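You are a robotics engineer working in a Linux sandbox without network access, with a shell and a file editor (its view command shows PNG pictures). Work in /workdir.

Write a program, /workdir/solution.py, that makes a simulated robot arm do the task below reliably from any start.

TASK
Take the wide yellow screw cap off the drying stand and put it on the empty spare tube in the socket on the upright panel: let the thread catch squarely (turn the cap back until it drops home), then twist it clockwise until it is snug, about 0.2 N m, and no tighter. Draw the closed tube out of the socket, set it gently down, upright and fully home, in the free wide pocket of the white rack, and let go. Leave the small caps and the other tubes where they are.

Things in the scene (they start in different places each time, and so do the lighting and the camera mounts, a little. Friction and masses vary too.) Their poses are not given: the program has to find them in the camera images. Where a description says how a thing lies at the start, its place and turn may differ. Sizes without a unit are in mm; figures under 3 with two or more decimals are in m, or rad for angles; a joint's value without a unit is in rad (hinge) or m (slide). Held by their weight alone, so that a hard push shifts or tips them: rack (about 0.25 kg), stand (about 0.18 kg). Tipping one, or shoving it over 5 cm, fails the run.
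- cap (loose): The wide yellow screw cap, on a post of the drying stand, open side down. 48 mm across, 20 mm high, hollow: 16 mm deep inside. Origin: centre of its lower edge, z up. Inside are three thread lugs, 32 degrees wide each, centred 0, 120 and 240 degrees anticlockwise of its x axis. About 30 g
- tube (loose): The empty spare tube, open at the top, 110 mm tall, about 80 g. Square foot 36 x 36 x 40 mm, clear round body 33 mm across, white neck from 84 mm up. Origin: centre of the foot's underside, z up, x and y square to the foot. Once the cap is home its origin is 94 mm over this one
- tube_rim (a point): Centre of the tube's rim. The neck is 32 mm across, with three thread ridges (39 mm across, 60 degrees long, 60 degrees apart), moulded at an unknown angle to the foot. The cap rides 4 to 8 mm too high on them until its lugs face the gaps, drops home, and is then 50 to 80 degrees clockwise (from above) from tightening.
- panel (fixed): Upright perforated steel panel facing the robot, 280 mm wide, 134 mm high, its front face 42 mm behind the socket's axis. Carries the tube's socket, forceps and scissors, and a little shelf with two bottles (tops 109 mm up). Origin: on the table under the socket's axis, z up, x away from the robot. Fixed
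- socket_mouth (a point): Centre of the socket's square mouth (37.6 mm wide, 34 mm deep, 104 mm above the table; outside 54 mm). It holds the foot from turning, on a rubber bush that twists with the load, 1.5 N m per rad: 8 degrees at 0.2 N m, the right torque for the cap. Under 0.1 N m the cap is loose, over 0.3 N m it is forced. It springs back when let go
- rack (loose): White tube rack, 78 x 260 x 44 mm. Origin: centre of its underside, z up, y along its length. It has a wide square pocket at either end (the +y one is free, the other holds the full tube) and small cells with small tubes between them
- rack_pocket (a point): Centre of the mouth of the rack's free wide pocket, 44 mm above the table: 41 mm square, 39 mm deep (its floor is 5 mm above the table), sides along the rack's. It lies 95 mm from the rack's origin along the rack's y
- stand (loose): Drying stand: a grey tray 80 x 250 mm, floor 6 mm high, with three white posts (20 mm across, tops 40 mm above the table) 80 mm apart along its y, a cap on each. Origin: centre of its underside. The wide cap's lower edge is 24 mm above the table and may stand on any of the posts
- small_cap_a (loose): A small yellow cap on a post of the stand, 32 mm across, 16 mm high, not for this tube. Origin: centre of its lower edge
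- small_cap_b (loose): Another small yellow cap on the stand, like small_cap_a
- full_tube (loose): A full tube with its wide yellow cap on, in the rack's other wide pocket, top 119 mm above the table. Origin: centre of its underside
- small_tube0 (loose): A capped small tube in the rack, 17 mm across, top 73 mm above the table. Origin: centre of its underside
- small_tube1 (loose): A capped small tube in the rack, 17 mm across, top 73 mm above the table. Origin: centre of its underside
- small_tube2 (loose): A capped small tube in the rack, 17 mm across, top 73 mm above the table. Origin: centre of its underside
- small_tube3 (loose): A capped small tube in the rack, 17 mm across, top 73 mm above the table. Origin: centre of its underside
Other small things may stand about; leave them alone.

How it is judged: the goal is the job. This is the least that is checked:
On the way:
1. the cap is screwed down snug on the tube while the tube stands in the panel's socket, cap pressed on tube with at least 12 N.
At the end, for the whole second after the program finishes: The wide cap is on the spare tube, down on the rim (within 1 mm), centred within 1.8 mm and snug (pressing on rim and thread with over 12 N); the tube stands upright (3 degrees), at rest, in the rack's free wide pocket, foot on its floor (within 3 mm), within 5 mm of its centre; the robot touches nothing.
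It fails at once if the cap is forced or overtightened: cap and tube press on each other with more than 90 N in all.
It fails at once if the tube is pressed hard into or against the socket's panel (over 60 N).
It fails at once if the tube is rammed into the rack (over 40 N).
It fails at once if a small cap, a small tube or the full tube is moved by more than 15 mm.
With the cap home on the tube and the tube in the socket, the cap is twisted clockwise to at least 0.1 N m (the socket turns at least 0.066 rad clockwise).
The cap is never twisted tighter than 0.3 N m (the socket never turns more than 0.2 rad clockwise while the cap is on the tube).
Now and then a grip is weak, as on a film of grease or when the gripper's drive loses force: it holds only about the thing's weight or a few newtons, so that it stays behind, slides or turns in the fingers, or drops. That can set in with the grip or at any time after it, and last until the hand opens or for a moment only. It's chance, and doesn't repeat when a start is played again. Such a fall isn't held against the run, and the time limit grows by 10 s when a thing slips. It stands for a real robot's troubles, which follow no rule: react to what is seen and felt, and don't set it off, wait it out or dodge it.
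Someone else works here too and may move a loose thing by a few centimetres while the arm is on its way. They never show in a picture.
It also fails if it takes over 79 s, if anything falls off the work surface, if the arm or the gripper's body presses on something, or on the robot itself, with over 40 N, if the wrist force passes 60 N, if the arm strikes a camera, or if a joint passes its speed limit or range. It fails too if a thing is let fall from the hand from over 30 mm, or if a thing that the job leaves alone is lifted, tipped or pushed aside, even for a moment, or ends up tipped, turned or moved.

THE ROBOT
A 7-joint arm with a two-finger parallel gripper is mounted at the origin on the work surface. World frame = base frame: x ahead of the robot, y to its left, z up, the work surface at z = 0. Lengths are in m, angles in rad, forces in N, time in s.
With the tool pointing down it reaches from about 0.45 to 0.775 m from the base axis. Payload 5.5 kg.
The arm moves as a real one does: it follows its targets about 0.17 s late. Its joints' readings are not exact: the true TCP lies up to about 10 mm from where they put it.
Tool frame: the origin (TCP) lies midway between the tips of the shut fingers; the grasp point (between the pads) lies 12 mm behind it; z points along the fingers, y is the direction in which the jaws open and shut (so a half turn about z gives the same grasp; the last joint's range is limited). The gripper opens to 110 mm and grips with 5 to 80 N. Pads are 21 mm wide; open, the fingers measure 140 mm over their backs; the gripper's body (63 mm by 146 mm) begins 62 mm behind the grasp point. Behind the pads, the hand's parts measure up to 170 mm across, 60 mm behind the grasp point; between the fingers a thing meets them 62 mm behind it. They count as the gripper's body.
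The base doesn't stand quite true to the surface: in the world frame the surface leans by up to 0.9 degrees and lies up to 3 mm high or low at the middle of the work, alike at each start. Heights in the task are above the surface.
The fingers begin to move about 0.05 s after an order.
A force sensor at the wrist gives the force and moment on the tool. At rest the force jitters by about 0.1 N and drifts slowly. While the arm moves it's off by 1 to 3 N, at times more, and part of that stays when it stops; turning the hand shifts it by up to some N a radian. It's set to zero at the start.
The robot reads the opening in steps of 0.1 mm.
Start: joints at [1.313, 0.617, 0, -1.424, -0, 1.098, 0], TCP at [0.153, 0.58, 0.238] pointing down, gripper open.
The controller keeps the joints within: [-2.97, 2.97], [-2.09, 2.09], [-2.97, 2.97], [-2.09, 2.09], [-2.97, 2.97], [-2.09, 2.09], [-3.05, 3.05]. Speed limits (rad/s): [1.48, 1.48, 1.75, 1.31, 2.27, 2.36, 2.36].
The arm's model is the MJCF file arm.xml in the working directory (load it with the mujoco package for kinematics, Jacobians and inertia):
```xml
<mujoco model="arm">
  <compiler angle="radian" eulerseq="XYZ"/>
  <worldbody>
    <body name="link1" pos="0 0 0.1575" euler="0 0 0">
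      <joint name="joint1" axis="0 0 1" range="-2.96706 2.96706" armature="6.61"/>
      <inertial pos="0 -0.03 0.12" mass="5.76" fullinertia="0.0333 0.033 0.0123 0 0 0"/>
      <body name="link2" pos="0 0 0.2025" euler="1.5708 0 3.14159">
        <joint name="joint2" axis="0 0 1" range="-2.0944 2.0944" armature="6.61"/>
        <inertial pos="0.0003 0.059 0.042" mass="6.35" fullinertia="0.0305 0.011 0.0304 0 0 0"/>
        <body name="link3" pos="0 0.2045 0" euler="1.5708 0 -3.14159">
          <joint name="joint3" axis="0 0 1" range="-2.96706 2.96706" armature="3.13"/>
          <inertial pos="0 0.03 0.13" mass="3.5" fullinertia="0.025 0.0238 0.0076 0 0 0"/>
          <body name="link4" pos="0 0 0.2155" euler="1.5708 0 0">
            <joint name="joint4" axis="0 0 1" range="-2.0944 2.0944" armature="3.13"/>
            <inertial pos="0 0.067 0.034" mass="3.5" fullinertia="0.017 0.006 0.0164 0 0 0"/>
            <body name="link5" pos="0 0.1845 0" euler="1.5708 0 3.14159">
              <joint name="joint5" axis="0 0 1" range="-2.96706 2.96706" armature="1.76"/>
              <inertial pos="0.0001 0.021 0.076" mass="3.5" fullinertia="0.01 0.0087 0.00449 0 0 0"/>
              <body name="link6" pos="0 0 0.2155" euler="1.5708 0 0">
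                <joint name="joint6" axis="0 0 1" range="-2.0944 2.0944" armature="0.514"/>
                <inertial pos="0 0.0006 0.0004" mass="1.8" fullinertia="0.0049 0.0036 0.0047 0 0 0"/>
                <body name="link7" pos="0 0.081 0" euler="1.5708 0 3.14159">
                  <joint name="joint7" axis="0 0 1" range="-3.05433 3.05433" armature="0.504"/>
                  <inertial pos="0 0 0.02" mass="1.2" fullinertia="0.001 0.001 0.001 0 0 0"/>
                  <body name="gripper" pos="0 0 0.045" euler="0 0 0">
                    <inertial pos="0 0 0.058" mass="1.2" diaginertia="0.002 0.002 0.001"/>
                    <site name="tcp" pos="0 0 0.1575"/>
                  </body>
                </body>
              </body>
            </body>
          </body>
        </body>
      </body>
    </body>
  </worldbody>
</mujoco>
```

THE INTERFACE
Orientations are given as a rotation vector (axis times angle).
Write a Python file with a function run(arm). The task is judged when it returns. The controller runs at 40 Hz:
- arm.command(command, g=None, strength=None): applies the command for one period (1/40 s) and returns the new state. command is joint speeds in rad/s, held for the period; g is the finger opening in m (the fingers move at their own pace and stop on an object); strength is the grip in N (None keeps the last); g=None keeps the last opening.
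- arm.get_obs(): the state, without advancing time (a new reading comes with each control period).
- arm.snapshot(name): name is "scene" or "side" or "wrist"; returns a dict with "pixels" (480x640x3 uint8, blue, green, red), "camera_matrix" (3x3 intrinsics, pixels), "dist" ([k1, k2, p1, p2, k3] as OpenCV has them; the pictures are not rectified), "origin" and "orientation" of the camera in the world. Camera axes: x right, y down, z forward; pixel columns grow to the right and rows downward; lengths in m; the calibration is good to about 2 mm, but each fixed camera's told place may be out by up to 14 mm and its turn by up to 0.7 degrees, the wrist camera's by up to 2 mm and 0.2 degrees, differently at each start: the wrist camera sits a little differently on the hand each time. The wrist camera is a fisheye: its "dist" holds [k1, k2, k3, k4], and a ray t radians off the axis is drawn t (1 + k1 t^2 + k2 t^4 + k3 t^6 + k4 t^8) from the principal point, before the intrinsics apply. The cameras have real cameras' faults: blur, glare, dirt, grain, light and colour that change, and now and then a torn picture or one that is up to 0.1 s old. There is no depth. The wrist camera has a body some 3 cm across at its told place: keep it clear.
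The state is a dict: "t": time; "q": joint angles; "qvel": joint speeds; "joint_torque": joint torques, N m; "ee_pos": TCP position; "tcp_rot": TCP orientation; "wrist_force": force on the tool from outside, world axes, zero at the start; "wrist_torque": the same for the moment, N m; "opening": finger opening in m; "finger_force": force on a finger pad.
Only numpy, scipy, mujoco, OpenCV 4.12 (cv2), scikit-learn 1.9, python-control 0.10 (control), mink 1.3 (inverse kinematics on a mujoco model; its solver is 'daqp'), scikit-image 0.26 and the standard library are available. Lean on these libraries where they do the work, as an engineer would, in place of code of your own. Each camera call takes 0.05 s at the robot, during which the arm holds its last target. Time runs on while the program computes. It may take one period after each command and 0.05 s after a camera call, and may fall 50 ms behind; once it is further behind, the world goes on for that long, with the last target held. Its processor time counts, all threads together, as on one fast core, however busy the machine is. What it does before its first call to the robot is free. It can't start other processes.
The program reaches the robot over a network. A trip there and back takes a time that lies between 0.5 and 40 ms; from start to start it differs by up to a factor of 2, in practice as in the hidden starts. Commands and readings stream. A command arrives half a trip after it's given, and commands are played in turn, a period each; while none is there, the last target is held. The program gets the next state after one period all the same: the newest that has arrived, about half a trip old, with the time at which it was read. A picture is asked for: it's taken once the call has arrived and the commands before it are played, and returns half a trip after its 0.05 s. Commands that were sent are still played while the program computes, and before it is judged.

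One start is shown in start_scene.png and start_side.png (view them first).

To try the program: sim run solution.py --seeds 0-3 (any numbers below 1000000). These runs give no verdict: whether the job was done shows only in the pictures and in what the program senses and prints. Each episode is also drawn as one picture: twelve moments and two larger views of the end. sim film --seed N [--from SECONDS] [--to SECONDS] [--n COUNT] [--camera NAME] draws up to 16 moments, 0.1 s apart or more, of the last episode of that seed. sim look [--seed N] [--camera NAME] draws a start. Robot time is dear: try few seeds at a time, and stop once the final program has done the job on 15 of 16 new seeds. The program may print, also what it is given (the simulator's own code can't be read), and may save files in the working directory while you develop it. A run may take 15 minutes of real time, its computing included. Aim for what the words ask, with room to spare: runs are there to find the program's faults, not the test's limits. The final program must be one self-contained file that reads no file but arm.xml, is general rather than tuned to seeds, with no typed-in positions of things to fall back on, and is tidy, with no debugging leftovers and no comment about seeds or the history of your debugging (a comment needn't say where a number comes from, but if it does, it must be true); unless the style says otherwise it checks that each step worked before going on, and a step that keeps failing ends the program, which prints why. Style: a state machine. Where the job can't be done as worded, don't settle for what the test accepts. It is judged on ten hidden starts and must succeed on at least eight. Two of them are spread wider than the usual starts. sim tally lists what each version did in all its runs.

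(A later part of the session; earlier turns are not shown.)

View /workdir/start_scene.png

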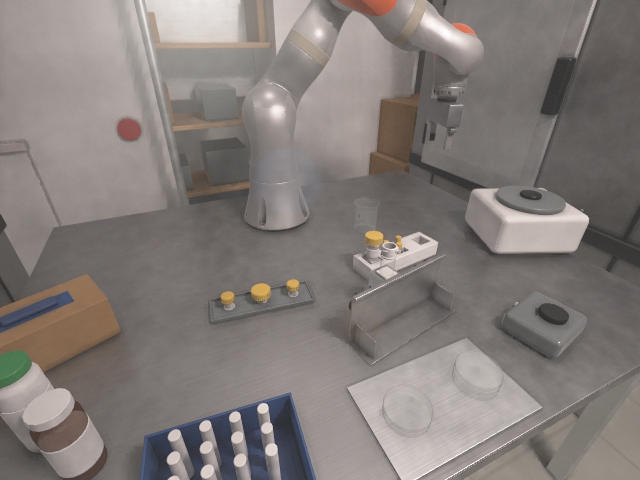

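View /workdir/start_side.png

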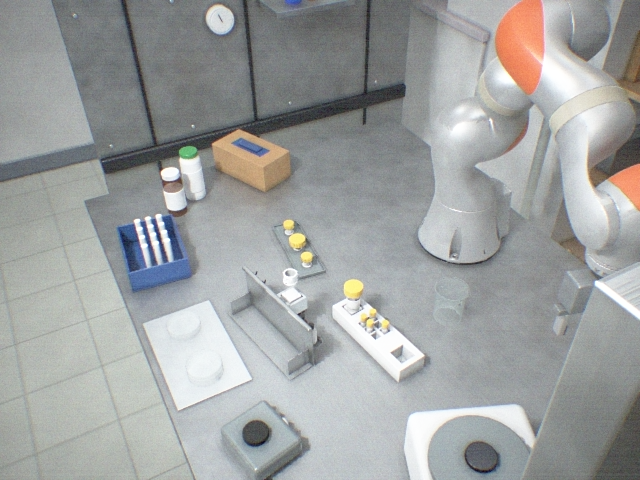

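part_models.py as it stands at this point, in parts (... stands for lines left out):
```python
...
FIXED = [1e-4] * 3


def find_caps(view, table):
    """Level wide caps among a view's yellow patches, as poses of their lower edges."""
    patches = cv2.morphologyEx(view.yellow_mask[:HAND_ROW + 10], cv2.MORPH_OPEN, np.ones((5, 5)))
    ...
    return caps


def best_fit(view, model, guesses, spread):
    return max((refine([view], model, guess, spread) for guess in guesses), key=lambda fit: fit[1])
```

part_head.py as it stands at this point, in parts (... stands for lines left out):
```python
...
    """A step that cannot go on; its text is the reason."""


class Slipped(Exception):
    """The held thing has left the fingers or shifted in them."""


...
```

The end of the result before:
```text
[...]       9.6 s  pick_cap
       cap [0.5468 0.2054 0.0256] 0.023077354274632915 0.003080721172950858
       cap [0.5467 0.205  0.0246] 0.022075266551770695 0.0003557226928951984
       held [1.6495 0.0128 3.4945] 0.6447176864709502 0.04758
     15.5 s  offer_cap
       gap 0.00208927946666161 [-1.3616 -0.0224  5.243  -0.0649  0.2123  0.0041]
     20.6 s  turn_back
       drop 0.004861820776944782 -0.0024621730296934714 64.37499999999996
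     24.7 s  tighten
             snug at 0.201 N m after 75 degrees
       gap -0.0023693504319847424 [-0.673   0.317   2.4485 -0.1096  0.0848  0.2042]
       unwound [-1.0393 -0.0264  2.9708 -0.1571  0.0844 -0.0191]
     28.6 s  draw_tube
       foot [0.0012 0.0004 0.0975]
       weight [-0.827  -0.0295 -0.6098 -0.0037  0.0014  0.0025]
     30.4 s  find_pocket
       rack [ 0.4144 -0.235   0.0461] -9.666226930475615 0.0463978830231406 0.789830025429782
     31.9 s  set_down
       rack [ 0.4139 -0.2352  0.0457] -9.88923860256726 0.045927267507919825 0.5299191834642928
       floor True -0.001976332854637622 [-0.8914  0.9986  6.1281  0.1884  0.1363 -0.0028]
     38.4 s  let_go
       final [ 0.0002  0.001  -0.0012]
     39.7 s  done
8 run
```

```bash
cd /workdir; cat > dev2.py <<'E'
import pickle,glob,time,cv2,numpy as np
from mont import mont
import dev
from dev import load,plot,draw,top,ps
from solution import *
def mkview(s,mount=None):
    o=s['obs'];tcp=Pose(o['ee_pos'],Rot.from_rotvec(o['tcp_rot']).as_matrix());reach=o['opening']/2+.008
    f=[(*tcp((x,y,0))[:2],.0085,tcp.p[2]-.001,tcp.p[2]+.08) for x in(-.005,.005) for y in(-reach,reach)]
    return View(s,tcp,f,np.zeros(3) if mount is None else np.array(mount))
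LEAN=Rot.from_rotvec([0,-1.15*DEG,0]).as_matrix()
E
cat > t.py <<'E'
from dev2 import *
ims=[]
for n,i in [(17468843,8),(17468843,10),(17468849,-3),(17468610,-3),(17505258,-3),(17533055,-3)]:
    v=mkview(load(n)[0][i])
    if v.tcp.p[2]>.15 and len(ims)//2 in(3,4):
        g=Pose(v.tcp((0,0,.072)),LEAN); print([v.tcp.inv()(c.p) for c in find_caps(v,Pose((0,0,0),LEAN))])
    else: g=Pose(v.tcp((0,0,.002)),LEAN)
    c,a=refine([v],CAP,g,[.005]*3+FIXED,(8,4,2)); print(v.tcp.inv()(c.p)*1e3,a)
    ims.append(draw(v,CAP,c,80,3))
    v.pixels=cv2.cvtColor(np.uint8(np.clip(v.channels[1]*400,0,255)),cv2.COLOR_GRAY2BGR); v.pixels[...,0]=v.yellow_mask*120;ims.append(draw(v,CAP,c,80,3))
cv2.imwrite('m.png',mont(ims,4))
E
python t.py
```

View /workdir/m.png

```text
[-0.54 -0.93  2.39] 0.6556268410406833
[ 0.97 -1.04  4.6 ] 0.48847790330065344
[-0.08 -0.06  3.5 ] 0.5995440575874127
[array([ 0.04, -0.18,  0.07])]
[-2.7  -0.26 71.57] 0.6315359113917128
[array([ 0.02, -0.19,  0.07])]
[-1.29  0.06 71.58] 0.6998813503242316
[1.22 0.69 3.44] 0.723074732961892
```

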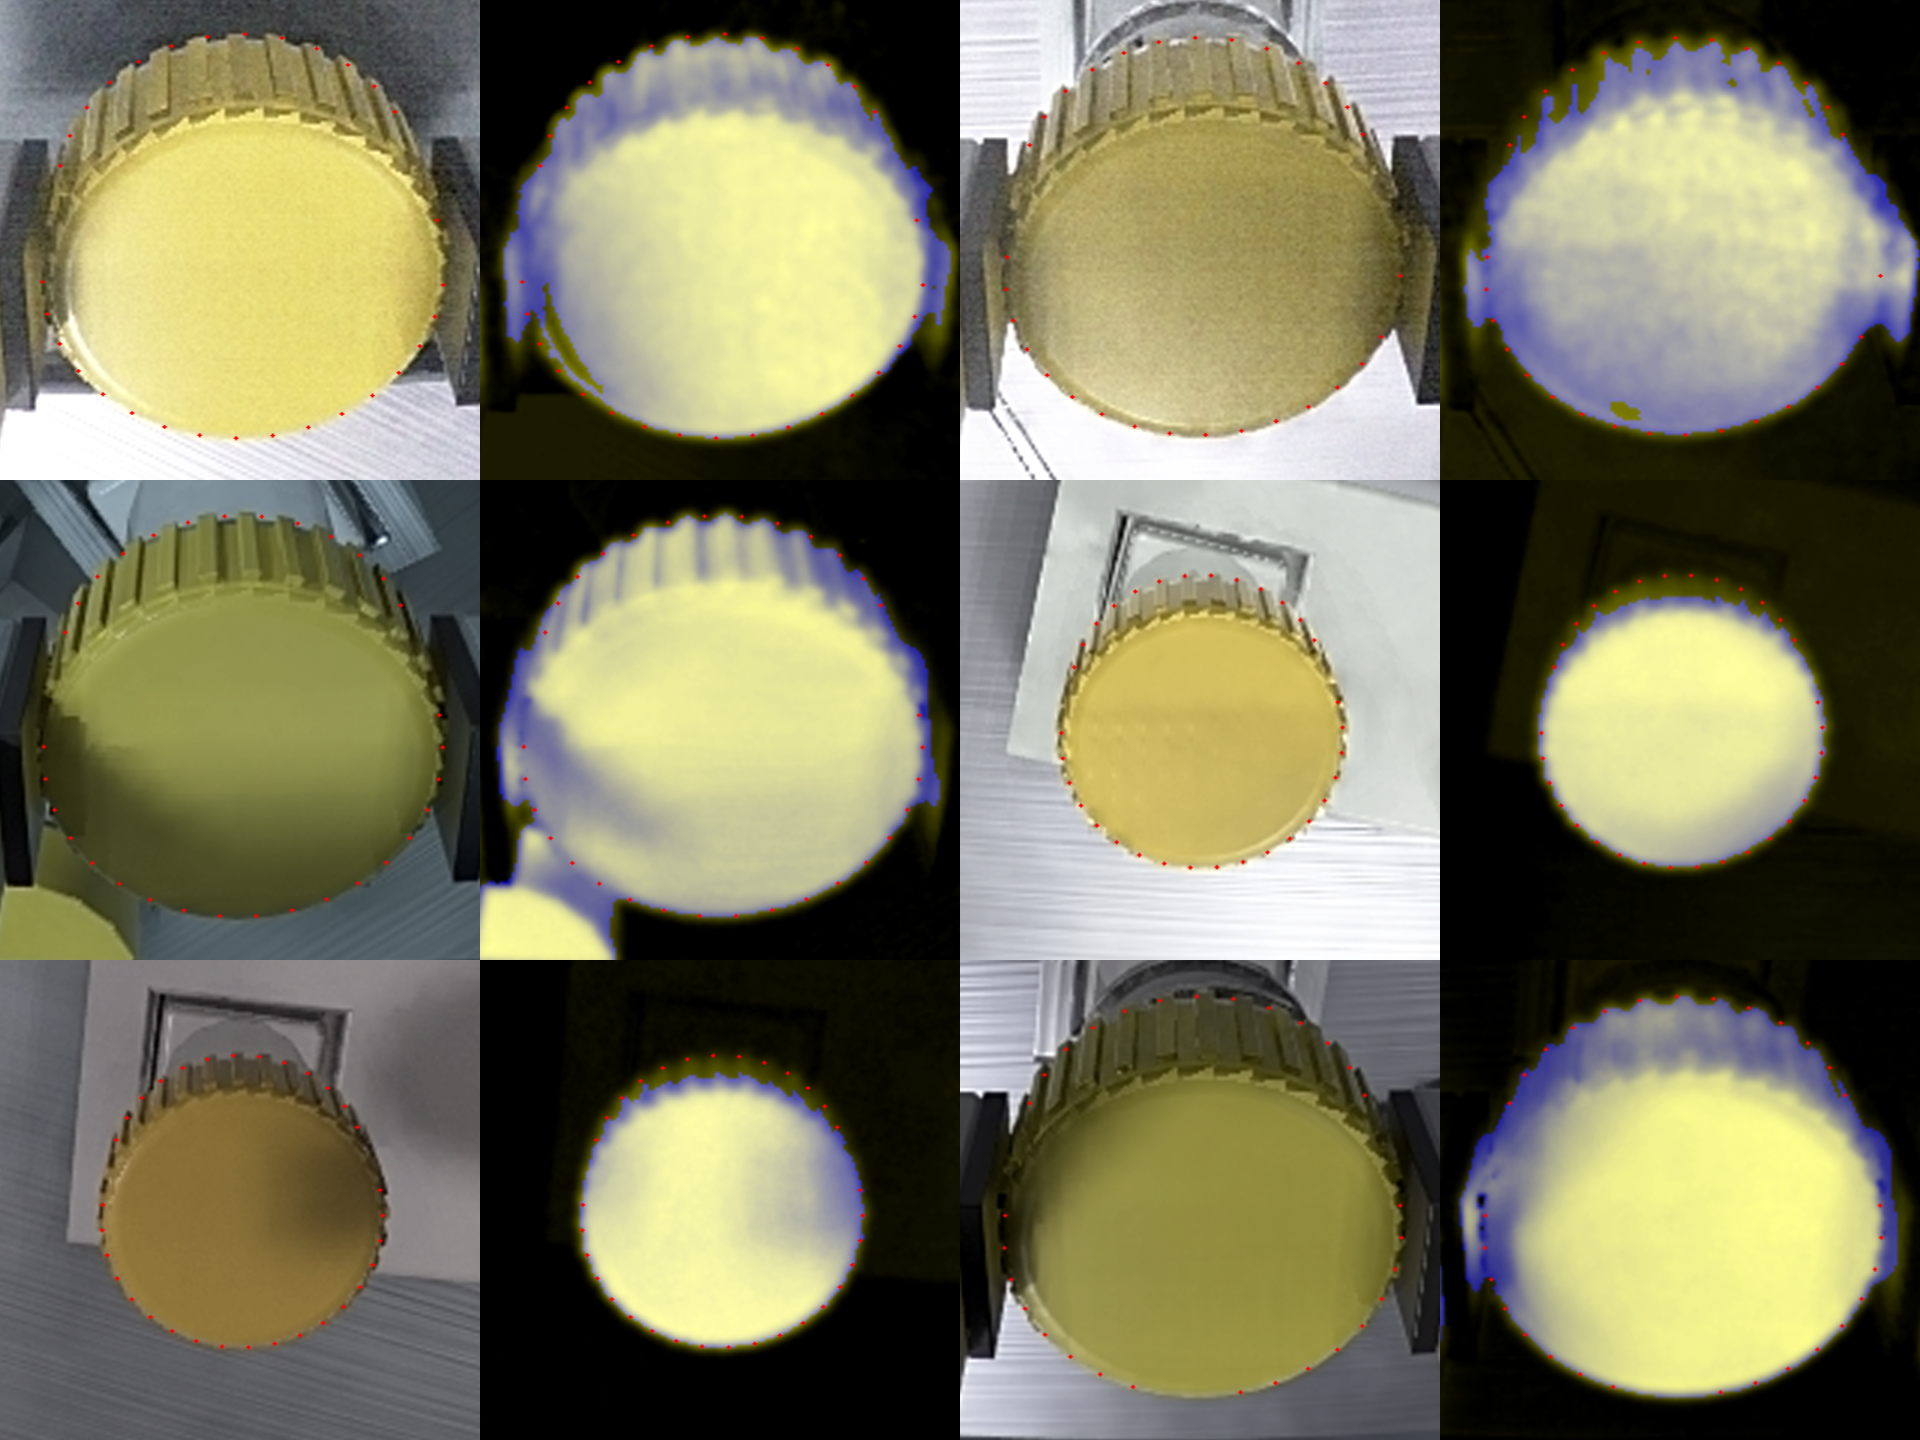

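```bash
cd /workdir; python - <<'E'
s=open('part_models.py').read()
a=s.index("def find_caps"); b=s.index("def best_fit")
s=s[:a]+'''def yellow_patches(view):
    """Area and centre, in pixels, of each yellow patch in a view."""
    patches = cv2.morphologyEx(view.yellow_mask[:HAND_ROW + 10], cv2.MORPH_OPEN, np.ones((5, 5)))
    _, _, stats, centres = cv2.connectedComponentsWithStats(patches)
    return zip(stats[1:, cv2.CC_STAT_AREA], centres[1:])


def find_caps(view, table):
    """The level wide caps in a view, as poses of their lower edges."""
    caps = []
    for area, centre in yellow_patches(view):
        ray = view.rays(centre)[0]
        guesses = []
        for wall in (0.020, 0.008):     # glare may pale the wall, so that little of it is in the patch
            outline = np.pi * 0.023 ** 2 * abs(ray[2]) + 0.046 * wall * np.hypot(*ray[:2])
            middle = view.eye + ray * view.K[0, 0] * np.sqrt(outline / area)
            guesses.append(Pose(middle - (0.020 - wall / 2) * UP, table.R))
        if -0.07 < table.inv()(guesses[0].p)[2] < 0.21:
            cap, agree = best_fit(view, CAP, guesses, [0.02, 0.02, 0.03, *FIXED])
            if agree > 0.45 and CAP.visible(view, cap).mean() > 0.3:
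                caps.append(cap)
    return caps


'''+s[b:]
open('part_models.py','w').write(s)

s=open('part_robot.py').read()
s=s.replace("""        tcp, reach = self.tcp, self.obs["opening"] / 2 + 0.008
""","""        camera = Pose(shot["origin"], Rot.from_rotvec(shot["orientation"]).as_matrix())
        if self.tcp_from_camera is None:
            self.tcp_from_camera = camera.inv() @ self.tcp
        tcp, reach = camera @ self.tcp_from_camera, self.obs["opening"] / 2 + 0.008
""")
s=s.replace("""        self.opening, self.strength = 0.11, 40
""","""        self.tcp_from_camera = None
        self.opening = 0.11
""").replace("strength=self.strength","strength=GRIP").replace("JAW_OPEN = 0.072\n","JAW_OPEN = 0.072\nGRIP = 40                           # N\n")
s=s.replace('''    def look(self, settle=True):
''','''    @property
    def grip_is_weak(self):
        return self.obs["finger_force"] < GRIP / 2

    def look(self, settle=True):
        """A wrist view; only things held in the hand can be measured without settling."""
''')
open('part_robot.py','w').write(s)
E
cat > part_job.py <<'E'
# --------------------------------------------------------------------- job

RIM_HEIGHT = 0.180      # over the table
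CAP_DEPTH = 0.016       # from the rim to the cap's lower edge, when home
FOOT_DROP = 0.094       # from the cap's lower edge to the foot's underside
POST_SEAT = 0.024       # height of the cap's lower edge on the stand
POCKET_MOUTH = 0.044    # over the table
POCKET_DEPTH = 0.039
RACKED = POCKET_MOUTH - POCKET_DEPTH + FOOT_DROP    # height of a racked tube's cap
CLEAR = 0.150           # only the spare tube in its socket is higher than this
HOME_GAP = 2.5 * MM     # a cap that measures less than this above home is off the ridges
SNUG = 0.2              # N m
BUSH = 1.5              # N m per rad
OVERVIEWS = np.array([35, 0, -35, 15, -15, 50, -50]) * DEG
MAX_VISITS = 6


class Job:
    """The state machine: each state is a method that returns the next state, or None when done."""

    def __init__(self, arm):
        self.robot = Robot(arm)
        self.overviews = []
        self.rim = self.table = self.rack = None
        self.cap = None         # where the wide cap was last seen out of the hand
        self.stand_tops = []    # the tops of the stand's posts and small caps
        self.held = None        # the cap's lower edge in the tool frame
        self.foot = None        # the tube's foot in the tool frame
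        self.home = False       # the cap is down on the rim
        self.snug = False       # the cap is screwed tight
        self.trouble = "none"

    def run(self):
        state, visits = self.find_tube, Counter()
        while state:
            name = state.__name__
            visits[name] += 1
            print(f"{self.robot.obs['t']:5.1f} s  {name}")
            try:
                if visits[name] > MAX_VISITS:
                    raise Trouble(f"it keeps failing; the last trouble was that {self.trouble}")
                state = state()
            except Dropped:
                state = self.retry(self.recover, "the fingers have closed on nothing")
            except Trouble as trouble:
                print(f"Giving up in {name}: {trouble}")
                return
        print(f"{self.robot.obs['t']:5.1f} s  done")

    def retry(self, state, trouble):
        self.trouble = trouble
        print(f"         {trouble}")
        return state

    # ---- getting about

    def height(self, p):
        return self.table.inv()(p)[2]

    def at_height(self, p, height):
        return p + self.robot.up * (height - self.height(p))

    def travel(self, p, yaw):
        """Goes to p over the top of everything."""
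        robot = self.robot
        safe = CLEAR + self.foot.p[2] if robot.holding and self.snug else RIM_HEIGHT + 0.025
        if self.height(robot.p) < safe - 0.005:
            robot.move(self.at_height(robot.p, safe))
        robot.move(self.at_height(p, max(safe, self.height(p))), yaw)
        if self.height(p) < safe - 0.001:
            robot.move(p)

    def room(self, p, yaw):
        """The least distance from the open hand at this pose to the things that must not be touched."""
        panel = [(0.047, y, -0.046, 0.02) for y in np.linspace(-0.14, 0.14, 29)]
        panel += [(0.022, y, -0.071, 0.03) for y in np.linspace(-0.12, 0.12, 13)]
        panel += [(0, 0, -0.076, 0.045)] + ([] if self.snug else [(0, 0, 0, 0.035)])
        rack = [(x, y, 0, 0.005) for x in (-0.039, 0, 0.039) for y in np.linspace(-0.225, 0.035, 27)]
        rack += [(0, -0.190, 0.075, 0.035), (0, -0.105, 0.029, 0.035)]
        things = [(*frame(thing[:3]), thing[3]) for frame, group in ((self.rim, panel), (self.rack, rack))
                  for thing in group]
        things += [(*top, 0.016) for top in self.stand_tops if np.linalg.norm((top - p)[:2]) > 0.02]
        things = np.array(things)
        local = Pose(p, self.robot.orientation(yaw)).inv()(things[:, :3])
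        parts = (((-0.012, -0.052, -1), (0.012, 0.052, 0)),         # fingers
                 ((-0.035, -0.087, -1), (0.035, 0.087, -0.070)),    # body
                 ((-0.100, -0.020, -1), (0, 0.020, -0.120)))        # camera
        return min(np.min(np.linalg.norm(local - np.clip(local, low, high), axis=1) - things[:, 3])
                   for low, high in parts)

    def best_yaw(self, p, yaws):
        """Of some yaws, one that leaves room for the hand and has the last joint near its middle."""
        yaws = [yaw for yaw in yaws if abs(yaw - azimuth(p)) < 150 * DEG and self.robot.reaches(p, yaw)]
        if not yaws:
            raise Trouble(f"{np.round(p, 3)} is out of reach")
        return max(yaws, key=lambda yaw: min(self.room(p, yaw), 0.008) - 0.002 * abs(yaw - azimuth(p)))

    # ---- seeing

    def overview(self, angle):
        self.robot.opening = 0.0
        self.robot.move(rot_z(angle) @ (0.57, 0, 0.40), angle)
        return self.robot.look()

    def next_overview(self):
        self.overviews.append(self.overview(OVERVIEWS[len(self.overviews) % len(OVERVIEWS)]))
        return self.overviews[-1]

    def look_for_cap(self, p, within):
        """The wide cap nearest to p and about as high, from a fresh picture; None if there is none."""
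        for _ in range(2):
            view = self.robot.look()
            caps = find_caps(view, self.table)
            if not caps or min(np.linalg.norm(cap.p - p) for cap in caps) > 0.01:
                cap, agree = refine([view], CAP, Pose(p, self.table.R), [0.01, 0.01, 0.005, *FIXED], (10, 5, 2))
                caps += [cap] if agree > 0.45 else []
            caps = [cap for cap in caps if np.linalg.norm((cap.p - p)[:2]) < within and abs(cap.p[2] - p[2]) < 0.03]
            if caps:
                return min(caps, key=lambda cap: np.linalg.norm(cap.p - p))
        return None

    def fit_rack(self, view, near, reach, yaws):
        guesses = [Pose(self.at_height(guess.p, POCKET_MOUTH), self.robot.lean @ guess.R)
                   for guess in search(view, RACK, self.at_height(near, POCKET_MOUTH), reach, yaws, 2)]
        rack, agree = best_fit(view, RACK, guesses, [0.005, 0.005, 0.004, 0.002, 0.002, 0.05])
        print("   rack", rack.p, rack.yaw / DEG, self.height(rack.p), agree)  # DEV
        return rack if agree > 0.42 else None

    def track_rack(self):
        """Fits the rack afresh from over its pocket; returns how far it has moved, or None if it is not seen."""
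        for _ in range(2):
            view = self.robot.look()
            x, y, z = view.tcp(self.held)
            view.blockers += [(x, y, 0.026, z, z + 0.02), (x, y, 0.024, z - FOOT_DROP, z)]
            rack = self.fit_rack(view, self.rack.p, 0.08, self.rack.yaw + np.arange(-24, 25, 2) * DEG)
            if rack:
                moved, self.rack = np.linalg.norm((rack.p - self.rack.p)[:2]), rack
                return moved
        return None

    def fit_held(self, held, loose_height):
        """The cap's place in the tool frame, and the agreement. Height is judged from size, which is coarse."""
        view = self.robot.look(settle=False)
        spread = [0.005, 0.005, 0.005 if loose_height else 1e-4, *FIXED]
        cap, agree = refine([view], CAP, Pose(view.tcp(held), self.robot.lean), spread, (10, 5, 2))
        return view.tcp.inv()(cap.p), agree

    def hold_is_good(self):
        """Whether the cap is gripped firmly and where it was. If it has slid, self.held follows it."""
        for _ in range(2):
            held, agree = self.fit_held(self.held, False)
            if np.linalg.norm(held - self.held) > .0006 or agree < .4: print("   hold", (held - self.held) * 1e3, agree)  # DEV
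            if agree > 0.3 and np.linalg.norm(held - self.held) < 1.1 * MM:
                return not self.robot.grip_is_weak
        fits = [self.fit_held(self.held + (0, 0, slide), True) for slide in (-0.008, 0, 0.008, 0.014)]
        held, agree = max(fits, key=lambda fit: fit[1])
        print("   slid", (held - self.held) * 1e3, agree)  # DEV
        if agree > 0.3:
            if self.foot:
                self.foot.p += held - self.held
            self.held = held
        return False

    # ---- handling the cap

    def take_hold(self):
        """Comes down around the cap from just above and grips it; True if it is in the fingers."""
        robot = self.robot
        tips = 0.001 if self.height(self.cap.p) > 0.015 else 0.005
        robot.move(self.cap.p + tips * robot.up, speed=0.12)
        robot.tare()
        if not robot.grip():
            return False
        self.held, agree = self.fit_held(robot.tcp.inv()(self.cap.p), False)
        print("   held", self.held * 1e3, agree, robot.obs["opening"], robot.obs["finger_force"])  # DEV
        return agree > 0.3

    def cap_gap(self):
        """How far above home the held cap is."""
        return (self.robot.tcp(self.held) - self.rim.p) @ self.robot.up + CAP_DEPTH

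    def lower_cap(self):
        """Lowers the held cap until it bears on the tube; False if the hand sinks past home instead."""
        return self.robot.lower(self.robot.tcp.p[2] - self.cap_gap() - 0.005)

    def turn_cap(self, angle):
        """One period of turning the held cap about its own axis while bearing down on it."""
        robot = self.robot
        robot.p = robot.p + (robot.orientation(robot.yaw) - robot.orientation(robot.yaw + angle)) @ self.held
        robot.press(BEARING, robot.yaw + angle)

    def unwind(self):
        """Lets the bush spring back, and a little more, to the middle of the foot's play."""
        robot = self.robot
        for _ in range(60):
            twist = robot.wrench()[5]
            if twist < 0.025:
                break
            self.turn_cap(np.clip(robot.true_yaw + twist / BUSH + 1.5 * DEG - robot.yaw, 0, 20 * DEG * DT))
        robot.settle()

    def over_pocket(self, rise, yaw):
        """The hand's place, and yaw nearest to `yaw`, that put the foot squarely `rise` above the pocket."""
        skew = self.rack.yaw - Pose(UP, self.robot.orientation(yaw) @ self.foot.R).yaw
        yaw += (skew + np.pi / 4) % (np.pi / 2) - np.pi / 4
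        return self.rack((0, 0, rise)) - self.robot.orientation(yaw) @ self.foot.p, yaw

    # ---- states

    def find_tube(self):
        if not self.overviews:
            self.next_overview()        # this one lies on the way
        view = self.next_overview()
        guesses = search(view, PANEL, rot_z(azimuth(view.tcp.p) / 2) @ (0.58, 0, RIM_HEIGHT), 0.2,
                         np.arange(-42, 43, 3) * DEG, 5)
        self.rim, agree = best_fit(view, PANEL, guesses, [0.005, 0.005, 0.01, 0.02, 0.02, 0.05])
        print("   panel", self.rim.p, agree)  # DEV
        if agree < 0.42:
            return self.retry(self.find_tube, "the panel is not to be seen")
        return self.measure_tube

    def measure_tube(self):
        """Close views from three sides give the rim, the table's lean and the camera's offset on the hand."""
        robot = self.robot
        robot.opening = 0.11
        views, yaws, wrenches = [], azimuth(self.rim.p) + np.array([-55, 0, 55]) * DEG, []
        for yaw in yaws:
            robot.move(self.rim.p + 0.035 * UP, yaw)
            views.append(robot.look())
            wrenches.append(robot.mean_wrench(3))
        rim, agree = refine(views, PANEL, self.rim, [0.005, 0.005, 0.01, 0.02, 0.02, 0.05],
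                            mount_spread=[0.0015, 0.0015])
        print("   rim", rim.p, rim.R[:2, 2] / DEG, rim.yaw / DEG, agree, robot.mount)  # DEV
        if agree < 0.35 or rim.R[2, 2] < np.cos(3 * DEG):
            robot.mount[:] = 0
            return self.retry(self.find_tube, "the close views of the tube do not agree")
        robot.learn_drift(yaws, np.array(wrenches))
        robot.lean = Rot.align_vectors([rim.R[:, 2]], [UP])[0].as_matrix()
        self.rim, self.table = rim, Pose(rim((0, 0, -RIM_HEIGHT)), robot.lean)
        return self.find_cap_and_rack

    def find_cap_and_rack(self):
        """The two wide caps differ in height: the low one is on the stand, the high one marks the rack."""
        for view in self.overviews:
            for cap in find_caps(view, self.table):
                height = self.height(cap.p)
                if abs(height - POST_SEAT) < 0.03:
                    self.cap = cap
                elif abs(height - RACKED) < 0.03 and not self.rack:
                    self.rack = self.fit_rack(view, cap.p + (0, 0.16, 0), 0.17, np.arange(-56, 57, 2) * DEG)
        if self.cap and self.rack:
            return self.pick_up
        self.next_overview()
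        return self.find_cap_and_rack if len(self.overviews) < 4 else self.retry(
            self.find_cap_and_rack, "the cap or the rack is not to be seen")

    def pick_up(self):
        """Lifts the cap, alone or with the tube screwed to it, from wherever it stands."""
        robot = self.robot
        robot.opening = JAW_OPEN
        yaw = self.best_yaw(self.cap.p, azimuth(self.cap.p) + np.arange(-120, 121, 15) * DEG)
        self.travel(self.cap.p + 0.11 * robot.up, yaw)
        for rise in (0.035, None):
            cap = self.look_for_cap(self.cap.p, 0.1)
            if cap is None:
                return self.retry(self.recover, "the cap is not where it was")
            moved, self.cap = np.linalg.norm((cap.p - self.cap.p)[:2]), cap
            print("   cap", cap.p, self.height(cap.p), moved, (yaw - azimuth(cap.p)) / DEG, self.room(cap.p, yaw))  # DEV
            if moved > 0.02:
                return self.retry(self.pick_up, "the cap has moved")
            if rise:
                self.note_stand()
                robot.move(cap.p + rise * robot.up)
        if not self.take_hold():
            return self.retry(self.recover, "the fingers have missed the cap")
        if self.snug:
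            self.foot = robot.tcp.inv() @ Pose(self.cap((0, 0, -FOOT_DROP)), self.robot.lean @ rot_z(self.foot_yaw))
        seat = robot.tcp(self.held)[2]
        if not robot.grip_is_weak:
            robot.move(robot.p + 0.02 * robot.up)
            robot.settle()
            if self.hold_is_good():
                return self.find_pocket if self.snug else self.offer_cap
            robot.move(robot.p - np.clip(robot.tcp(self.held)[2] - seat - 0.002, 0, 0.02) * robot.up)
        return self.retry(self.recover, "the grip on the cap is weak")

    def note_stand(self):
        """While the cap is on its post, notes the stand's caps, for the fingers to keep clear of."""
        if abs(self.height(self.cap.p) - POST_SEAT) < 0.01:
            view = self.robot.look(settle=False)
            tops = [view.on_plane(centre, self.cap.p[2] + 0.016)[0] for _, centre in yellow_patches(view)]
            self.stand_tops = [top for top in tops if np.linalg.norm(top - self.cap.p) < 0.18]

    def offer_cap(self):
        """Brings the cap down over the neck until it bears on the thread ridges or is home."""
        robot = self.robot
        yaw = azimuth(self.rim.p)
        self.travel(self.rim.p - robot.orientation(yaw) @ self.held + 0.025 * robot.up, yaw)
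        firm = self.hold_is_good()
        for offset in ((0, 0), (1, 0), (-1, 0), (0, 1), (0, -1)):
            aim = self.rim((*np.multiply(offset, 1.5 * MM), 0.004))
            robot.move(aim - robot.orientation(yaw) @ self.held)
            robot.tare()
            bearing = self.lower_cap()
            print("   gap", self.cap_gap(), robot.wrench())  # DEV
            if self.cap_gap() < 0.011:
                if firm and bearing:
                    return self.turn_back
                return self.retry(self.regrip, "the cap has slipped in the fingers")
            robot.move(robot.p + 0.008 * robot.up)
            firm &= self.hold_is_good()
        raise Trouble("the cap does not go over the neck; it may be upside down")

    def turn_back(self):
        """Turns the cap anticlockwise until its lugs fall off the ridges and it drops home."""
        robot = self.robot
        if self.cap_gap() < (HOME_GAP if self.home else 0.3 * MM):
            return self.tighten
        start = robot.yaw
        while robot.yaw - start < 125 * DEG and not robot.grip_is_weak and self.cap_gap() > -0.005:
            self.turn_cap(25 * DEG * DT)
            force = robot.wrench()
            if force[2] < 0.6:
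                riding = self.cap_gap()
                if not self.lower_cap():
                    break
                print("   drop", riding, self.cap_gap(), (robot.yaw - start) / DEG)  # DEV
                if riding - self.cap_gap() > 0.003 and self.cap_gap() < HOME_GAP:
                    return self.tighten
            elif -force[5] > 0.04 + 0.016 * force[2] and self.cap_gap() < HOME_GAP:
                print("   block", self.cap_gap(), force, (robot.yaw - start) / DEG)  # DEV
                return self.tighten     # it was home already, and the lugs have met the ridges' ends
        return self.retry(self.regrip, "the cap has not dropped home")

    def tighten(self):
        """Turns clockwise, never aiming further than would wind the bush up to the snug torque."""
        robot = self.robot
        if not self.hold_is_good():
            return self.retry(self.regrip, "the cap has slipped in the fingers")
        start, deadline, twist = robot.yaw, robot.obs["t"] + 8, 0.0
        while twist < 0.97 * SNUG:
            if (start - robot.yaw > 135 * DEG or robot.obs["t"] > deadline or robot.grip_is_weak
                    or self.cap_gap() < -0.005):
                self.unwind()
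                return self.retry(self.regrip, "the fingers turn without the cap getting tight")
            force = robot.wrench()
            twist += 0.5 * (force[5] - twist)
            aim = robot.true_yaw - (1.06 * SNUG - force[5]) / BUSH
            self.turn_cap(max(aim - robot.yaw, -35 * DEG * DT))
        twist = robot.mean_wrench()[5]
        print(f"         {twist:.3f} N m after {(start - robot.yaw) / DEG:.0f} degrees")
        print("   gap", self.cap_gap(), robot.wrench())  # DEV
        self.unwind()
        self.home = self.cap_gap() < HOME_GAP
        if not self.home:
            return self.retry(self.regrip, "the cap is stiff but not home")
        if twist < 0.8 * SNUG or not self.hold_is_good():
            return self.retry(self.regrip, "the cap has slipped in the fingers")
        self.snug = True
        return self.draw_tube

    def regrip(self):
        """Lets go of the cap on the tube in the socket and grips it afresh."""
        robot = self.robot
        self.foot = None
        robot.release()
        seat = self.rim((0, 0, -CAP_DEPTH))
        robot.move(self.at_height(robot.p, max(self.height(robot.p), RIM_HEIGHT + 0.022)))
        robot.move(seat + 0.04 * robot.up, azimuth(seat))
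        self.cap = self.look_for_cap(seat, 0.015)
        if self.cap is None:
            return self.retry(self.recover, "the cap is not on the tube")
        print("   cap", self.cap.p - seat)  # DEV
        if not self.take_hold():
            return self.retry(self.regrip, "the fingers have missed the cap")
        if not self.lower_cap():
            return self.retry(self.regrip, "the grip on the cap is weak")
        print("   gap", self.cap_gap(), robot.wrench())  # DEV
        if self.cap_gap() > 0.011:
            return self.retry(self.offer_cap, "the cap lies on the rim")
        return self.turn_back

    def draw_tube(self):
        robot = self.robot
        self.foot = robot.tcp.inv() @ Pose(self.rim((0, 0, -CAP_DEPTH - FOOT_DROP)), self.rim.R)
        self.foot.p[2] = self.held[2] + FOOT_DROP
        seat = robot.p[2]
        for rise in (0.012, 0.026, 0.042):
            while robot.p[2] < seat + rise:
                force = robot.wrench()
                if force[2] < -15:
                    robot.lower(seat - 0.003)
                    return self.retry(self.regrip, "the tube sticks in the socket")
                robot.servo(robot.p + 0.03 * DT * robot.up + robot.give_way(force), robot.yaw)
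            if rise < 0.03 and not self.hold_is_good():
                robot.settle()
                robot.lower(seat - 0.003, 0.012)
                return self.retry(self.regrip, "the tube slips in the fingers")
        return self.find_pocket

    def find_pocket(self):
        robot = self.robot
        low, square = self.over_pocket(-POCKET_DEPTH, robot.yaw)
        yaw = self.best_yaw(low, square + np.arange(-4, 5) * np.pi / 2)
        self.travel(*self.over_pocket(CLEAR - POCKET_MOUTH, yaw))
        self.hold_is_good()
        moved = self.track_rack()
        if moved is None:
            robot.move(robot.p + 0.04 * robot.up, yaw + 20 * DEG * np.sign(azimuth(robot.p) - yaw))
            if self.track_rack() is None:
                return self.retry(self.find_pocket, "the rack is not to be seen")
        if moved is None or moved > 0.015:
            return self.retry(self.find_pocket, "the rack has moved")
        return self.set_down

    def set_down(self):
        """Lowers the foot into the pocket; if it lands on the edge, steps away from where it bears."""
        robot = self.robot
        robot.move(*self.over_pocket(0.015, robot.yaw))
        self.hold_is_good()
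        moved = self.track_rack()
        if moved is not None and moved > 0.015:
            return self.retry(self.find_pocket, "the rack has moved")
        for _ in range(4):
            robot.move(*self.over_pocket(0.005, robot.yaw))
            robot.tare()
            mouth = self.over_pocket(0, robot.yaw)[0][2]
            floor = mouth - POCKET_DEPTH
            touched = (robot.lower(mouth - 0.004) or robot.lower(floor + 0.009, 0.025, 2.5)
                       or robot.lower(floor - 0.006, 0.004))
            print("   floor", touched, robot.tcp.p[2] - floor, robot.wrench())  # DEV
            if robot.tcp.p[2] < floor + 0.005:
                return self.let_go
            wrench = robot.mean_wrench(10)
            lever = robot.tcp(self.foot.p) - robot.tcp((0, 0, -SENSOR_TO_TCP))
            bearing_side = np.cross(robot.up, wrench[3:] - np.cross(lever, wrench[:3]))
            print("   side", bearing_side / wrench[2])  # DEV
            if self.hold_is_good():
                self.foot.p += robot.tcp.R.T @ bearing_side * (2.5 * MM / np.linalg.norm(bearing_side))
            robot.move(self.at_height(robot.p, self.height(self.over_pocket(0.005, robot.yaw)[0])))
        return self.retry(self.set_down, "the foot catches on the pocket's edge")

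    def let_go(self):
        robot = self.robot
        seat = self.at_height(robot.tcp(self.held), self.height(self.rack.p) - POCKET_MOUTH + RACKED)
        robot.release()
        robot.move(robot.p + 0.06 * robot.up)
        cap = self.look_for_cap(seat, 0.01)
        print("   final", cap and (cap.p - seat))  # DEV
        if cap is None or abs(cap.p[2] - seat[2]) > 0.008:
            return self.retry(self.recover, "the tube does not stand in the pocket")
        return None

    def recover(self):
        """Opens the hand, finds the cap again and takes the job up from where it is."""
        robot = self.robot
        if self.foot:
            self.foot_yaw = (robot.tcp @ self.foot).yaw
        robot.release()
        robot.move(self.at_height(robot.p, 0.28))
        for view in chain([robot.look()], map(self.overview, sorted(OVERVIEWS[:3], key=lambda a: abs(a - azimuth(robot.p))))):
            for cap in find_caps(view, self.table):
                height, in_rack = self.height(cap.p), self.rack.inv()(cap.p)
                print("   seen", cap.p, height)  # DEV
                if np.linalg.norm((cap.p - self.rim.p)[:2]) < 0.015 and height > CLEAR:
                    return self.regrip
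                if np.hypot(in_rack[0], in_rack[1] + 0.19) < 0.07 and abs(height - RACKED) < 0.025:
                    continue            # the full tube
                if self.snug and np.hypot(*in_rack[:2]) < 0.008 and abs(height - RACKED) < 0.008:
                    return None
                if height > FOOT_DROP - 0.015 if self.snug else height > -0.015:
                    self.cap, self.home = cap, self.snug
                    return self.pick_up
        raise Trouble("the cap is not to be seen standing level anywhere")


def run(arm):
    Job(arm).run()
E
sed -i 's/class Slipped(Exception):/class Dropped(Exception):/; s/"""The held thing has left the fingers or shifted in them."""/"""The held thing has left the fingers."""/; s/^import cv2/from collections import Counter\nfrom itertools import chain\n\nimport cv2/' part_head.py
sed -i 's/raise Slipped("the fingers have closed on nothing")/raise Dropped/; s/^JAW_OPEN = 0.072/SENSOR_TO_TCP = 0.1575              # the force sensor sits at the flange\nJAW_OPEN = 0.072/' part_robot.py
sh build.sh; sim run try.py --seeds 12-19 | grep -v drawn
```

```text
seed 12: ran (37.41 s, 0.74 s of it while the program computed)
  peaks (forces smoothed over 0.04 s; joint_speed as a share of its limit): {'wrist_N': 10.54, 'joint_speed': 0.75}
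  printed:
    LOG d/r17849738.pkl
      0.0 s  find_tube
       panel [0.5981 0.0323 0.1897] 0.6730975796327076
      3.5 s  measure_tube
       rim [0.5947 0.0317 0.1826] [-1.1585 -0.6536] -6.4203652906474495 0.6870915754039698 [0.0016 0.0002 0.    ]
      8.2 s  find_cap_and_rack
       rack [0.5389 0.4023 0.0455] -9.901776625595078 0.03986490304365686 0.8675559031583843
      8.2 s  pick_up
       cap [ 0.4447 -0.155   0.0277] 0.030314569009924477 0.003877846041096822 0.4706794029204783 0.07046838789553915
       cap [ 0.4438 -0.1553  0.0259] 0.02851208106219584 0.0009970774267222932 0.5448917821551112 0.023424984603233903
       held [-0.0174  0.1034  1.0513] 0.6192296238293575 0.047702 39.97969683317933
     14.0 s  offer_cap
       hold [ 0.2745 -0.6631  0.0231] 0.49989293445006017
       gap 0.00043224615401776453 [-0.6368  0.0995  4.3697  0.0301  0.2418  0.0193]
     19.2 s  turn_back
       block 0.0005150910754309953 [ 1.0128  2.6226  3.6665  0.2951 -0.113  -0.1021] 19.999999999999982
     20.1 s  tighten
             0.194 N m after 104 degrees
       gap 0.00047754565906203694 [ 1.4203 -1.3159  2.3662 -0.265  -0.4076  0.1954]
     24.8 s  draw_tube
     26.3 s  find_pocket
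       rack [0.5397 0.3997 0.0446] -10.049722494846783 0.038966214457117024 0.9044508859866719
     28.4 s  set_down
       rack [0.5402 0.3994 0.0455] -10.239320300094374 0.039848084357232215 0.7944610889403442
       floor True -0.001007240882764826 [ 0.2917 -0.6888  3.898  -0.0931 -0.0415  0.0031]
     34.7 s  let_go
       final [ 0.0012 -0.0004 -0.0013]
     36.0 s  done
seed 13: ran (39.13 s, 0.64 s of it while the program computed)
  peaks (forces smoothed over 0.04 s; joint_speed as a share of its limit): {'wrist_N': 12.09, 'joint_speed': 0.75}
  printed:
    LOG d/r17849731.pkl
      0.0 s  find_tube
       panel [0.627  0.0377 0.1842] 0.7800327176779265
      3.5 s  measure_tube
       rim [0.625  0.038  0.1834] [-1.1992  0.4494] -4.446556950475417 0.6614494676047532 [0.0015 0.0014 0.    ]
      8.2 s  find_cap_and_rack
       rack [0.5319 0.405  0.0446] -12.9957348584165 0.04610300598934741 0.8918313124824387
      8.2 s  pick_up
       cap [ 0.5527 -0.2325  0.03  ] 0.026062457312243936 0.0038502944487573383 0.3516830665821052 0.05338130733002722
       cap [ 0.5516 -0.2326  0.0282] 0.024306870245493935 0.0011045283903687734 0.4030085039780415 0.0126812478917675
       held [0.0344 0.1893 1.0656] 0.5294821827335107 0.047702 39.99883310709265
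     13.4 s  offer_cap
       gap 0.0028367809318435456 [-0.3989  0.0705  3.6118  0.0252  0.0176 -0.0004]
     18.5 s  turn_back
       drop 0.007224730522016776 -4.199267227196837e-05 89.9999999999999
     23.6 s  tighten
             0.198 N m after 74 degrees
       gap 4.0882372598815414e-05 [ 0.6431 -0.814   2.6093 -0.1116 -0.1211  0.2029]
     27.3 s  draw_tube
     28.8 s  find_pocket
       hold [-0.3836 -0.4482  0.0388] 0.3619486056572575
       rack [0.5316 0.4026 0.0418] -13.159438813663352 0.04325950650424691 0.8393346091804116
     30.9 s  set_down
       hold [-0.0927 -0.5319  0.0559] 0.3233718208074278
       rack [0.5314 0.4019 0.0423] -13.217089660093452 0.04376377912662108 0.6706539460742317
       floor True 0.0019258430587921482 [ 0.2553 -0.6008  4.2053 -0.1358 -0.0131  0.0032]
     36.5 s  let_go
       final [-0.0003 -0.001   0.0003]
     37.8 s  done
seed 14: ran (42.6 s, 0.72 s of it while the program computed)
  peaks (forces smoothed over 0.04 s; joint_speed as a share of its limit): {'wrist_N': 12.13, 'joint_speed': 0.75}
  printed:
    LOG d/r17849701.pkl
      0.0 s  find_tube
       panel [ 0.6269 -0.0012  0.1942] 0.7601414889755995
      3.5 s  measure_tube
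       rim [ 0.6241 -0.0024  0.183 ] [-1.1933 -0.1083] 9.331585772557434 0.7586913938995841 [0.0005 0.0008 0.    ]
      8.2 s  find_cap_and_rack
     10.0 s  find_cap_and_rack
       rack [ 0.5516 -0.2668  0.0497] 7.260688460295552 0.048729630254723086 0.8831905024712818
     10.0 s  pick_up
       cap [0.5082 0.233  0.0245] 0.023513473973337567 0.003024772885495932 -0.13428913822583924 0.04217629820961319
       cap [0.5081 0.2326 0.024 ] 0.023024012930270708 0.00042938191636327037 -0.09555829206053977 0.041917272445771495
       held [-0.0644  0.1415  1.0616] 0.4759032435768897 0.047702 39.99901134084212
       hold [0.112  0.0527 0.0497] 0.3123576282331065
     16.3 s  offer_cap
       hold [ 0.3386 -0.5326  0.0409] 0.40717179972807227
       gap 0.002798709943393837 [-0.3498  0.0376  3.1275 -0.0077  0.0363 -0.0086]
     21.3 s  turn_back
       drop 0.007601678377234763 0.00030964869725466984 94.9999999999999
     26.6 s  tighten
             0.205 N m after 74 degrees
       gap 0.0003477226050180929 [ 0.2791 -0.7724  2.3418 -0.2558 -0.1442  0.2069]
       hold [ 0.0193 -0.9149  0.0434] 0.32742163756998177
     30.3 s  draw_tube
       hold [-0.0753 -0.8674  0.0376] 0.2853242074643468
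       hold [ 0.0764 -0.957   0.0338] 0.3260923276324584
       hold [ 0.3157 -0.9027  0.0468] 0.3150666493508002
     31.9 s  find_pocket
       rack [ 0.551  -0.2673  0.0492] 7.118140738427131 0.0481988187673528 0.8917883210439866
     33.8 s  set_down
       hold [0.666  0.1866 0.0354] 0.4647424182556859
       rack [ 0.55   -0.268   0.0487] 7.074341158193996 0.04776840395504736 0.8774474716876717
       floor True -0.0002557137745031052 [-0.5967  0.6048  5.2359  0.1123  0.2042 -0.0041]
     40.0 s  let_go
       final [-0.0005  0.0023 -0.0014]
     41.2 s  done
seed 15: ran (48.93 s, 0.79 s of it while the program computed)
  peaks (forces smoothed over 0.04 s; joint_speed as a share of its limit): {'wrist_N': 20.5, 'joint_speed': 0.78}
  printed:
    LOG d/r17849682.pkl
      0.0 s  find_tube
       panel [0.6195 0.0359 0.1945] 0.7668775955964817
      3.5 s  measure_tube
       rim [0.6169 0.0341 0.1832] [-0.8302 -0.3584] -9.334599752317352 0.6960132295030425 [ 0.0012 -0.0014  0.    ]
      8.2 s  find_cap_and_rack
     10.1 s  find_cap_and_rack
       rack [ 0.388  -0.2213  0.0465] -3.49052997548963 0.04830945842912507 0.9100412197021497
     10.1 s  pick_up
       cap [0.4557 0.1718 0.0257] 0.02400626045689152 0.0033716076702551886 -0.07391461982015887 0.0758175727157556
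       cap [0.4556 0.1712 0.0244] 0.022768223541314324 0.0005949552209890514 -0.01120386665411459 0.016370954252045072
       held [-0.3943 -0.3364  1.0528] 0.5142322038204498 0.04758 39.9979939408513
       hold [-0.2445  0.1302  0.0556] 0.37359278761471226
     16.3 s  offer_cap
       gap 0.004120331997341943 [ 0.439  -0.4558  4.102  -0.1331 -0.1187  0.0085]
     21.0 s  turn_back
       drop 0.007711815092883583 0.004760208808566009 111.87499999999989
             the cap has not dropped home
     27.0 s  regrip
       cap [ 0.0005  0.     -0.0017]
       held [ 0.1761 -0.1984  1.0401] 0.6381959625134878 0.047702 39.99695609032642
       gap -0.0018495283246359809 [-0.9297  0.1468  4.4253 -0.0537  0.1651 -0.0008]
     32.1 s  turn_back
     32.1 s  tighten
             0.198 N m after 86 degrees
       gap -0.001723568199588854 [-1.0212 -0.6074  2.1676 -0.1478  0.0192  0.1964]
     36.0 s  draw_tube
     37.5 s  find_pocket
       hold [ 0.6027 -0.0585 -0.0596] 0.5955136017783945
       rack [ 0.3877 -0.2209  0.0458] -3.677334233227647 0.04758256019354908 0.8584629794346762
     39.5 s  set_down
       hold [ 0.7178  0.0382 -0.0692] 0.612588155668396
       rack [ 0.387  -0.2217  0.0462] -3.748245747823841 0.047974860673632595 0.7352076649240676
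       floor True -0.0022316270043138686 [-1.1509  0.9657  7.2832  0.189   0.267  -0.0077]
     46.2 s  let_go
       final [-0.0003  0.0007 -0.0002]
     47.5 s  done
seed 16: ran (35.18 s, 0.59 s of it while the program computed)
  peaks (forces smoothed over 0.04 s; joint_speed as a share of its limit): {'wrist_N': 14.62, 'joint_speed': 0.75}
  printed:
    LOG d/r17910008.pkl
      0.0 s  find_tube
       panel [ 0.5397 -0.0068  0.1849] 0.8476129367379182
      3.5 s  measure_tube
       rim [ 0.5382 -0.0076  0.1826] [-1.0393 -0.2098] -2.6021525700557926 0.7234669371237136 [0.0002 0.0001 0.    ]
      8.1 s  find_cap_and_rack
       rack [0.4739 0.3784 0.0448] 11.346778035513605 0.04197965561252959 0.749130284101275
      8.1 s  pick_up
       cap [ 0.5302 -0.3194  0.0301] 0.02884095850768976 0.005027329417862626 -0.02856537711792155 0.06589616814592442
       cap [ 0.5296 -0.3193  0.0288] 0.027619600066202763 0.000629712451372284 -0.0064916720001355665 0.03533112210598191
       held [0.0958 0.3658 1.0657] 0.429021813313369 0.047702 39.996946150349686
     13.4 s  offer_cap
       hold [ 0.1735 -0.6846  0.0395] 0.5450368373195941
       gap -8.812824958182724e-05 [-1.3867  0.0759  5.9963  0.0415  0.2996  0.0019]
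     18.9 s  turn_back
     18.9 s  tighten
             0.206 N m after 78 degrees
       gap -4.308258249808086e-05 [ 1.0503 -0.7649  3.0551 -0.0674 -0.3815  0.2112]
       hold [ 0.308  -0.7367  0.0161] 0.4606140046180514
     22.8 s  draw_tube
       hold [-0.059  -0.6648  0.0262] 0.3855602776946045
       hold [ 0.2022 -0.7211  0.0229] 0.3828859338772567
     24.3 s  find_pocket
       rack [0.4739 0.3771 0.0432] 11.209195612611433 0.04044562033957069 0.8232817887191368
     26.4 s  set_down
       hold [ 0.397  -0.6497  0.0407] 0.48063536912922594
       rack [0.474  0.3769 0.0436] 11.075757367322192 0.04081348597603875 0.7143910600235015
       floor True 4.045470578509236e-05 [ 0.2968 -0.2643  4.3543 -0.0529 -0.0505 -0.0013]
     32.5 s  let_go
       final [ 0.0009 -0.0005 -0.0006]
     33.8 s  done
seed 17: ran (32.05 s, 0.56 s of it while the program computed)
  peaks (forces smoothed over 0.04 s; joint_speed as a share of its limit): {'wrist_N': 14.12, 'joint_speed': 0.75}
  printed:
    LOG d/r17913254.pkl
      0.0 s  find_tube
       panel [ 0.5567 -0.0292  0.185 ] 0.8496969717684701
      3.5 s  measure_tube
       rim [ 0.5527 -0.0304  0.1835] [-1.3391  0.3166] -2.0534146224442207 0.7268740372885585 [0.0027 0.0002 0.    ]
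      8.1 s  find_cap_and_rack
      9.9 s  find_cap_and_rack
       rack [ 0.3458 -0.2564  0.0459] 4.158550389280726 0.04602013776049646 0.9390544761306955
      9.9 s  pick_up
       cap [0.4968 0.2954 0.0252] 0.024896056727914416 0.00231169647800418 0.2188094362113732 0.10512566406980889
       cap [0.4963 0.2946 0.0233] 0.022998122737221325 0.0009409552728328783 0.2652549476887296 0.027327611674742874
       held [0.1558 0.1236 1.0858] 0.6493546995059936 0.04758 39.984604094781844
     16.3 s  offer_cap
       gap -0.001276910220242733 [-1.1165 -0.511   5.8297 -0.149   0.2166 -0.0088]
     22.0 s  turn_back
     22.0 s  tighten
             0.200 N m after 90 degrees
       gap -0.001173918451694688 [-0.2404  0.5699  2.2894  0.1028  0.2315  0.2053]
     26.1 s  draw_tube
     27.7 s  find_pocket
       rack [ 0.3447 -0.2561  0.0466] 4.23231950055401 0.04675231006952675 0.8901587386591752
     29.5 s  set_down
       rack [ 0.3427 -0.2327  0.0463] 4.010838410781155 0.04665766202244219 0.6382008218407509
             the rack has moved
     30.6 s  find_pocket
    Giving up in find_pocket: [ 0.341 -0.233  0.102] is out of reach
seed 18: ran (41.19 s, 1.6 s of it while the program computed)
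  peaks (forces smoothed over 0.04 s; joint_speed as a share of its limit): {'wrist_N': 12.24, 'joint_speed': 0.75}
  printed:
    LOG d/r17917414.pkl
      0.0 s  find_tube
       panel [ 0.5667 -0.0359  0.1844] 0.7240724624117921
      3.5 s  measure_tube
       rim [ 0.5655 -0.0368  0.1823] [-1.3551  0.1053] -8.674504648568364 0.5879682174402311 [0.     0.0007 0.    ]
      8.1 s  find_cap_and_rack
       rack [ 0.4031 -0.1413  0.0431] 3.074556146110864 0.04444393425708078 0.8958333578569774
      8.1 s  pick_up
       cap [0.5279 0.1799 0.0257] 0.024673625092442246 0.0036859544033924106 0.36323668639579487 0.006671670140413789
       cap [0.5278 0.1793 0.0251] 0.024039519602999437 0.0006596323637262429 0.421522351751002 0.006209475861911444
       held [0.0437 0.1824 1.0416] 0.40267931615239994 0.04758 39.99620260114852
     13.3 s  offer_cap
       hold [ 0.3698 -0.573   0.0224] 0.3283554232999068
       gap 0.007884368551937844 [-0.2168  0.1459  4.7298 -0.0448  0.0289  0.0058]
     17.6 s  turn_back
       drop 0.00820473470317086 0.0008813975975778213 19.999999999999993
     19.9 s  tighten
       hold [ 0.008  -0.0395  0.019 ] 0.25673908461747513
       hold [-0.0219  0.0731  0.0194] 0.24059965718098492
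       slid [ 1.1741 -0.094   1.5604] 0.26411731419296924
             the cap has slipped in the fingers
     20.2 s  regrip
             the cap is not on the tube
     22.1 s  recover
       seen [ 0.5658 -0.0363  0.1667] 0.16439765386352018
     23.5 s  regrip
             the cap is not on the tube
     25.3 s  recover
       seen [ 0.566  -0.0364  0.167 ] 0.16463904970946774
     26.7 s  regrip
             the cap is not on the tube
     28.6 s  recover
       seen [ 0.566  -0.0363  0.1672] 0.16485123364450596
     30.0 s  regrip
             the cap is not on the tube
     31.8 s  recover
       seen [ 0.5659 -0.0364  0.167 ] 0.16461280621103055
     33.2 s  regrip
             the cap is not on the tube
     35.1 s  recover
       seen [ 0.5659 -0.0363  0.1669] 0.16456323720966176
     36.5 s  regrip
             the cap is not on the tube
     38.4 s  recover
       seen [ 0.5659 -0.0364  0.1668] 0.1644139533900787
     39.8 s  regrip
    Giving up in regrip: it keeps failing; the last trouble was that the cap is not on the tube
seed 19: ran (46.17 s, 0.98 s of it while the program computed)
  peaks (forces smoothed over 0.04 s; joint_speed as a share of its limit): {'wrist_N': 9.43, 'joint_speed': 0.75}
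  printed:
    LOG d/r17925389.pkl
      0.0 s  find_tube
       panel [ 0.6096 -0.0341  0.1945] 0.7503887742025048
      3.5 s  measure_tube
       rim [ 0.6059 -0.0376  0.1836] [-1.063  -0.2136] -9.191077626046743 0.6967668362137946 [ 0.0011 -0.0005  0.    ]
      8.2 s  find_cap_and_rack
     10.0 s  find_cap_and_rack
             the cap or the rack is not to be seen
     12.1 s  find_cap_and_rack
             the cap or the rack is not to be seen
     13.7 s  find_cap_and_rack
       rack [ 0.5081 -0.2869  0.0474] 1.872813904444776 0.04666179637858522 0.8969772917139391
     13.7 s  pick_up
       cap [0.5267 0.3877 0.0244] 0.0207649749584342 0.005661305047795882 0.4450729146169029 0.21041957234569314
       cap [0.5265 0.3867 0.0231] 0.019470993796208078 0.001047994266224867 0.5021243568939807 0.018919624031266707
       held [0.0295 0.0281 1.0443] 0.4780779734302871 0.047702 39.997897273278795
     19.9 s  offer_cap
       gap 0.002782031843278465 [-0.0419  0.3015  2.9818 -0.0717  0.0115 -0.0011]
     25.4 s  turn_back
       drop 0.006397784018188449 -0.0008029820549520263 79.99999999999993
     30.1 s  tighten
             0.203 N m after 74 degrees
       gap -0.0007886367797343002 [-0.802  -0.8913  2.3985 -0.4102  0.0653  0.2059]
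     33.8 s  draw_tube
     35.3 s  find_pocket
       hold [-0.34   -0.2674  0.0455] 0.3972490190373883
       rack [ 0.5057 -0.2892  0.0481] 1.792988130718109 0.04735579000991641 0.8883692848034891
     37.1 s  set_down
       rack [ 0.5048 -0.2898  0.0487] 1.7098882235796955 0.047967701075750754 0.7923717137252104
       floor True -0.0012595460032264055 [-0.5653  0.7599  5.3807  0.1205  0.2111  0.0057]
     43.5 s  let_go
       final [ 0.      0.0018 -0.0015]
     44.8 s  done
8 run
```

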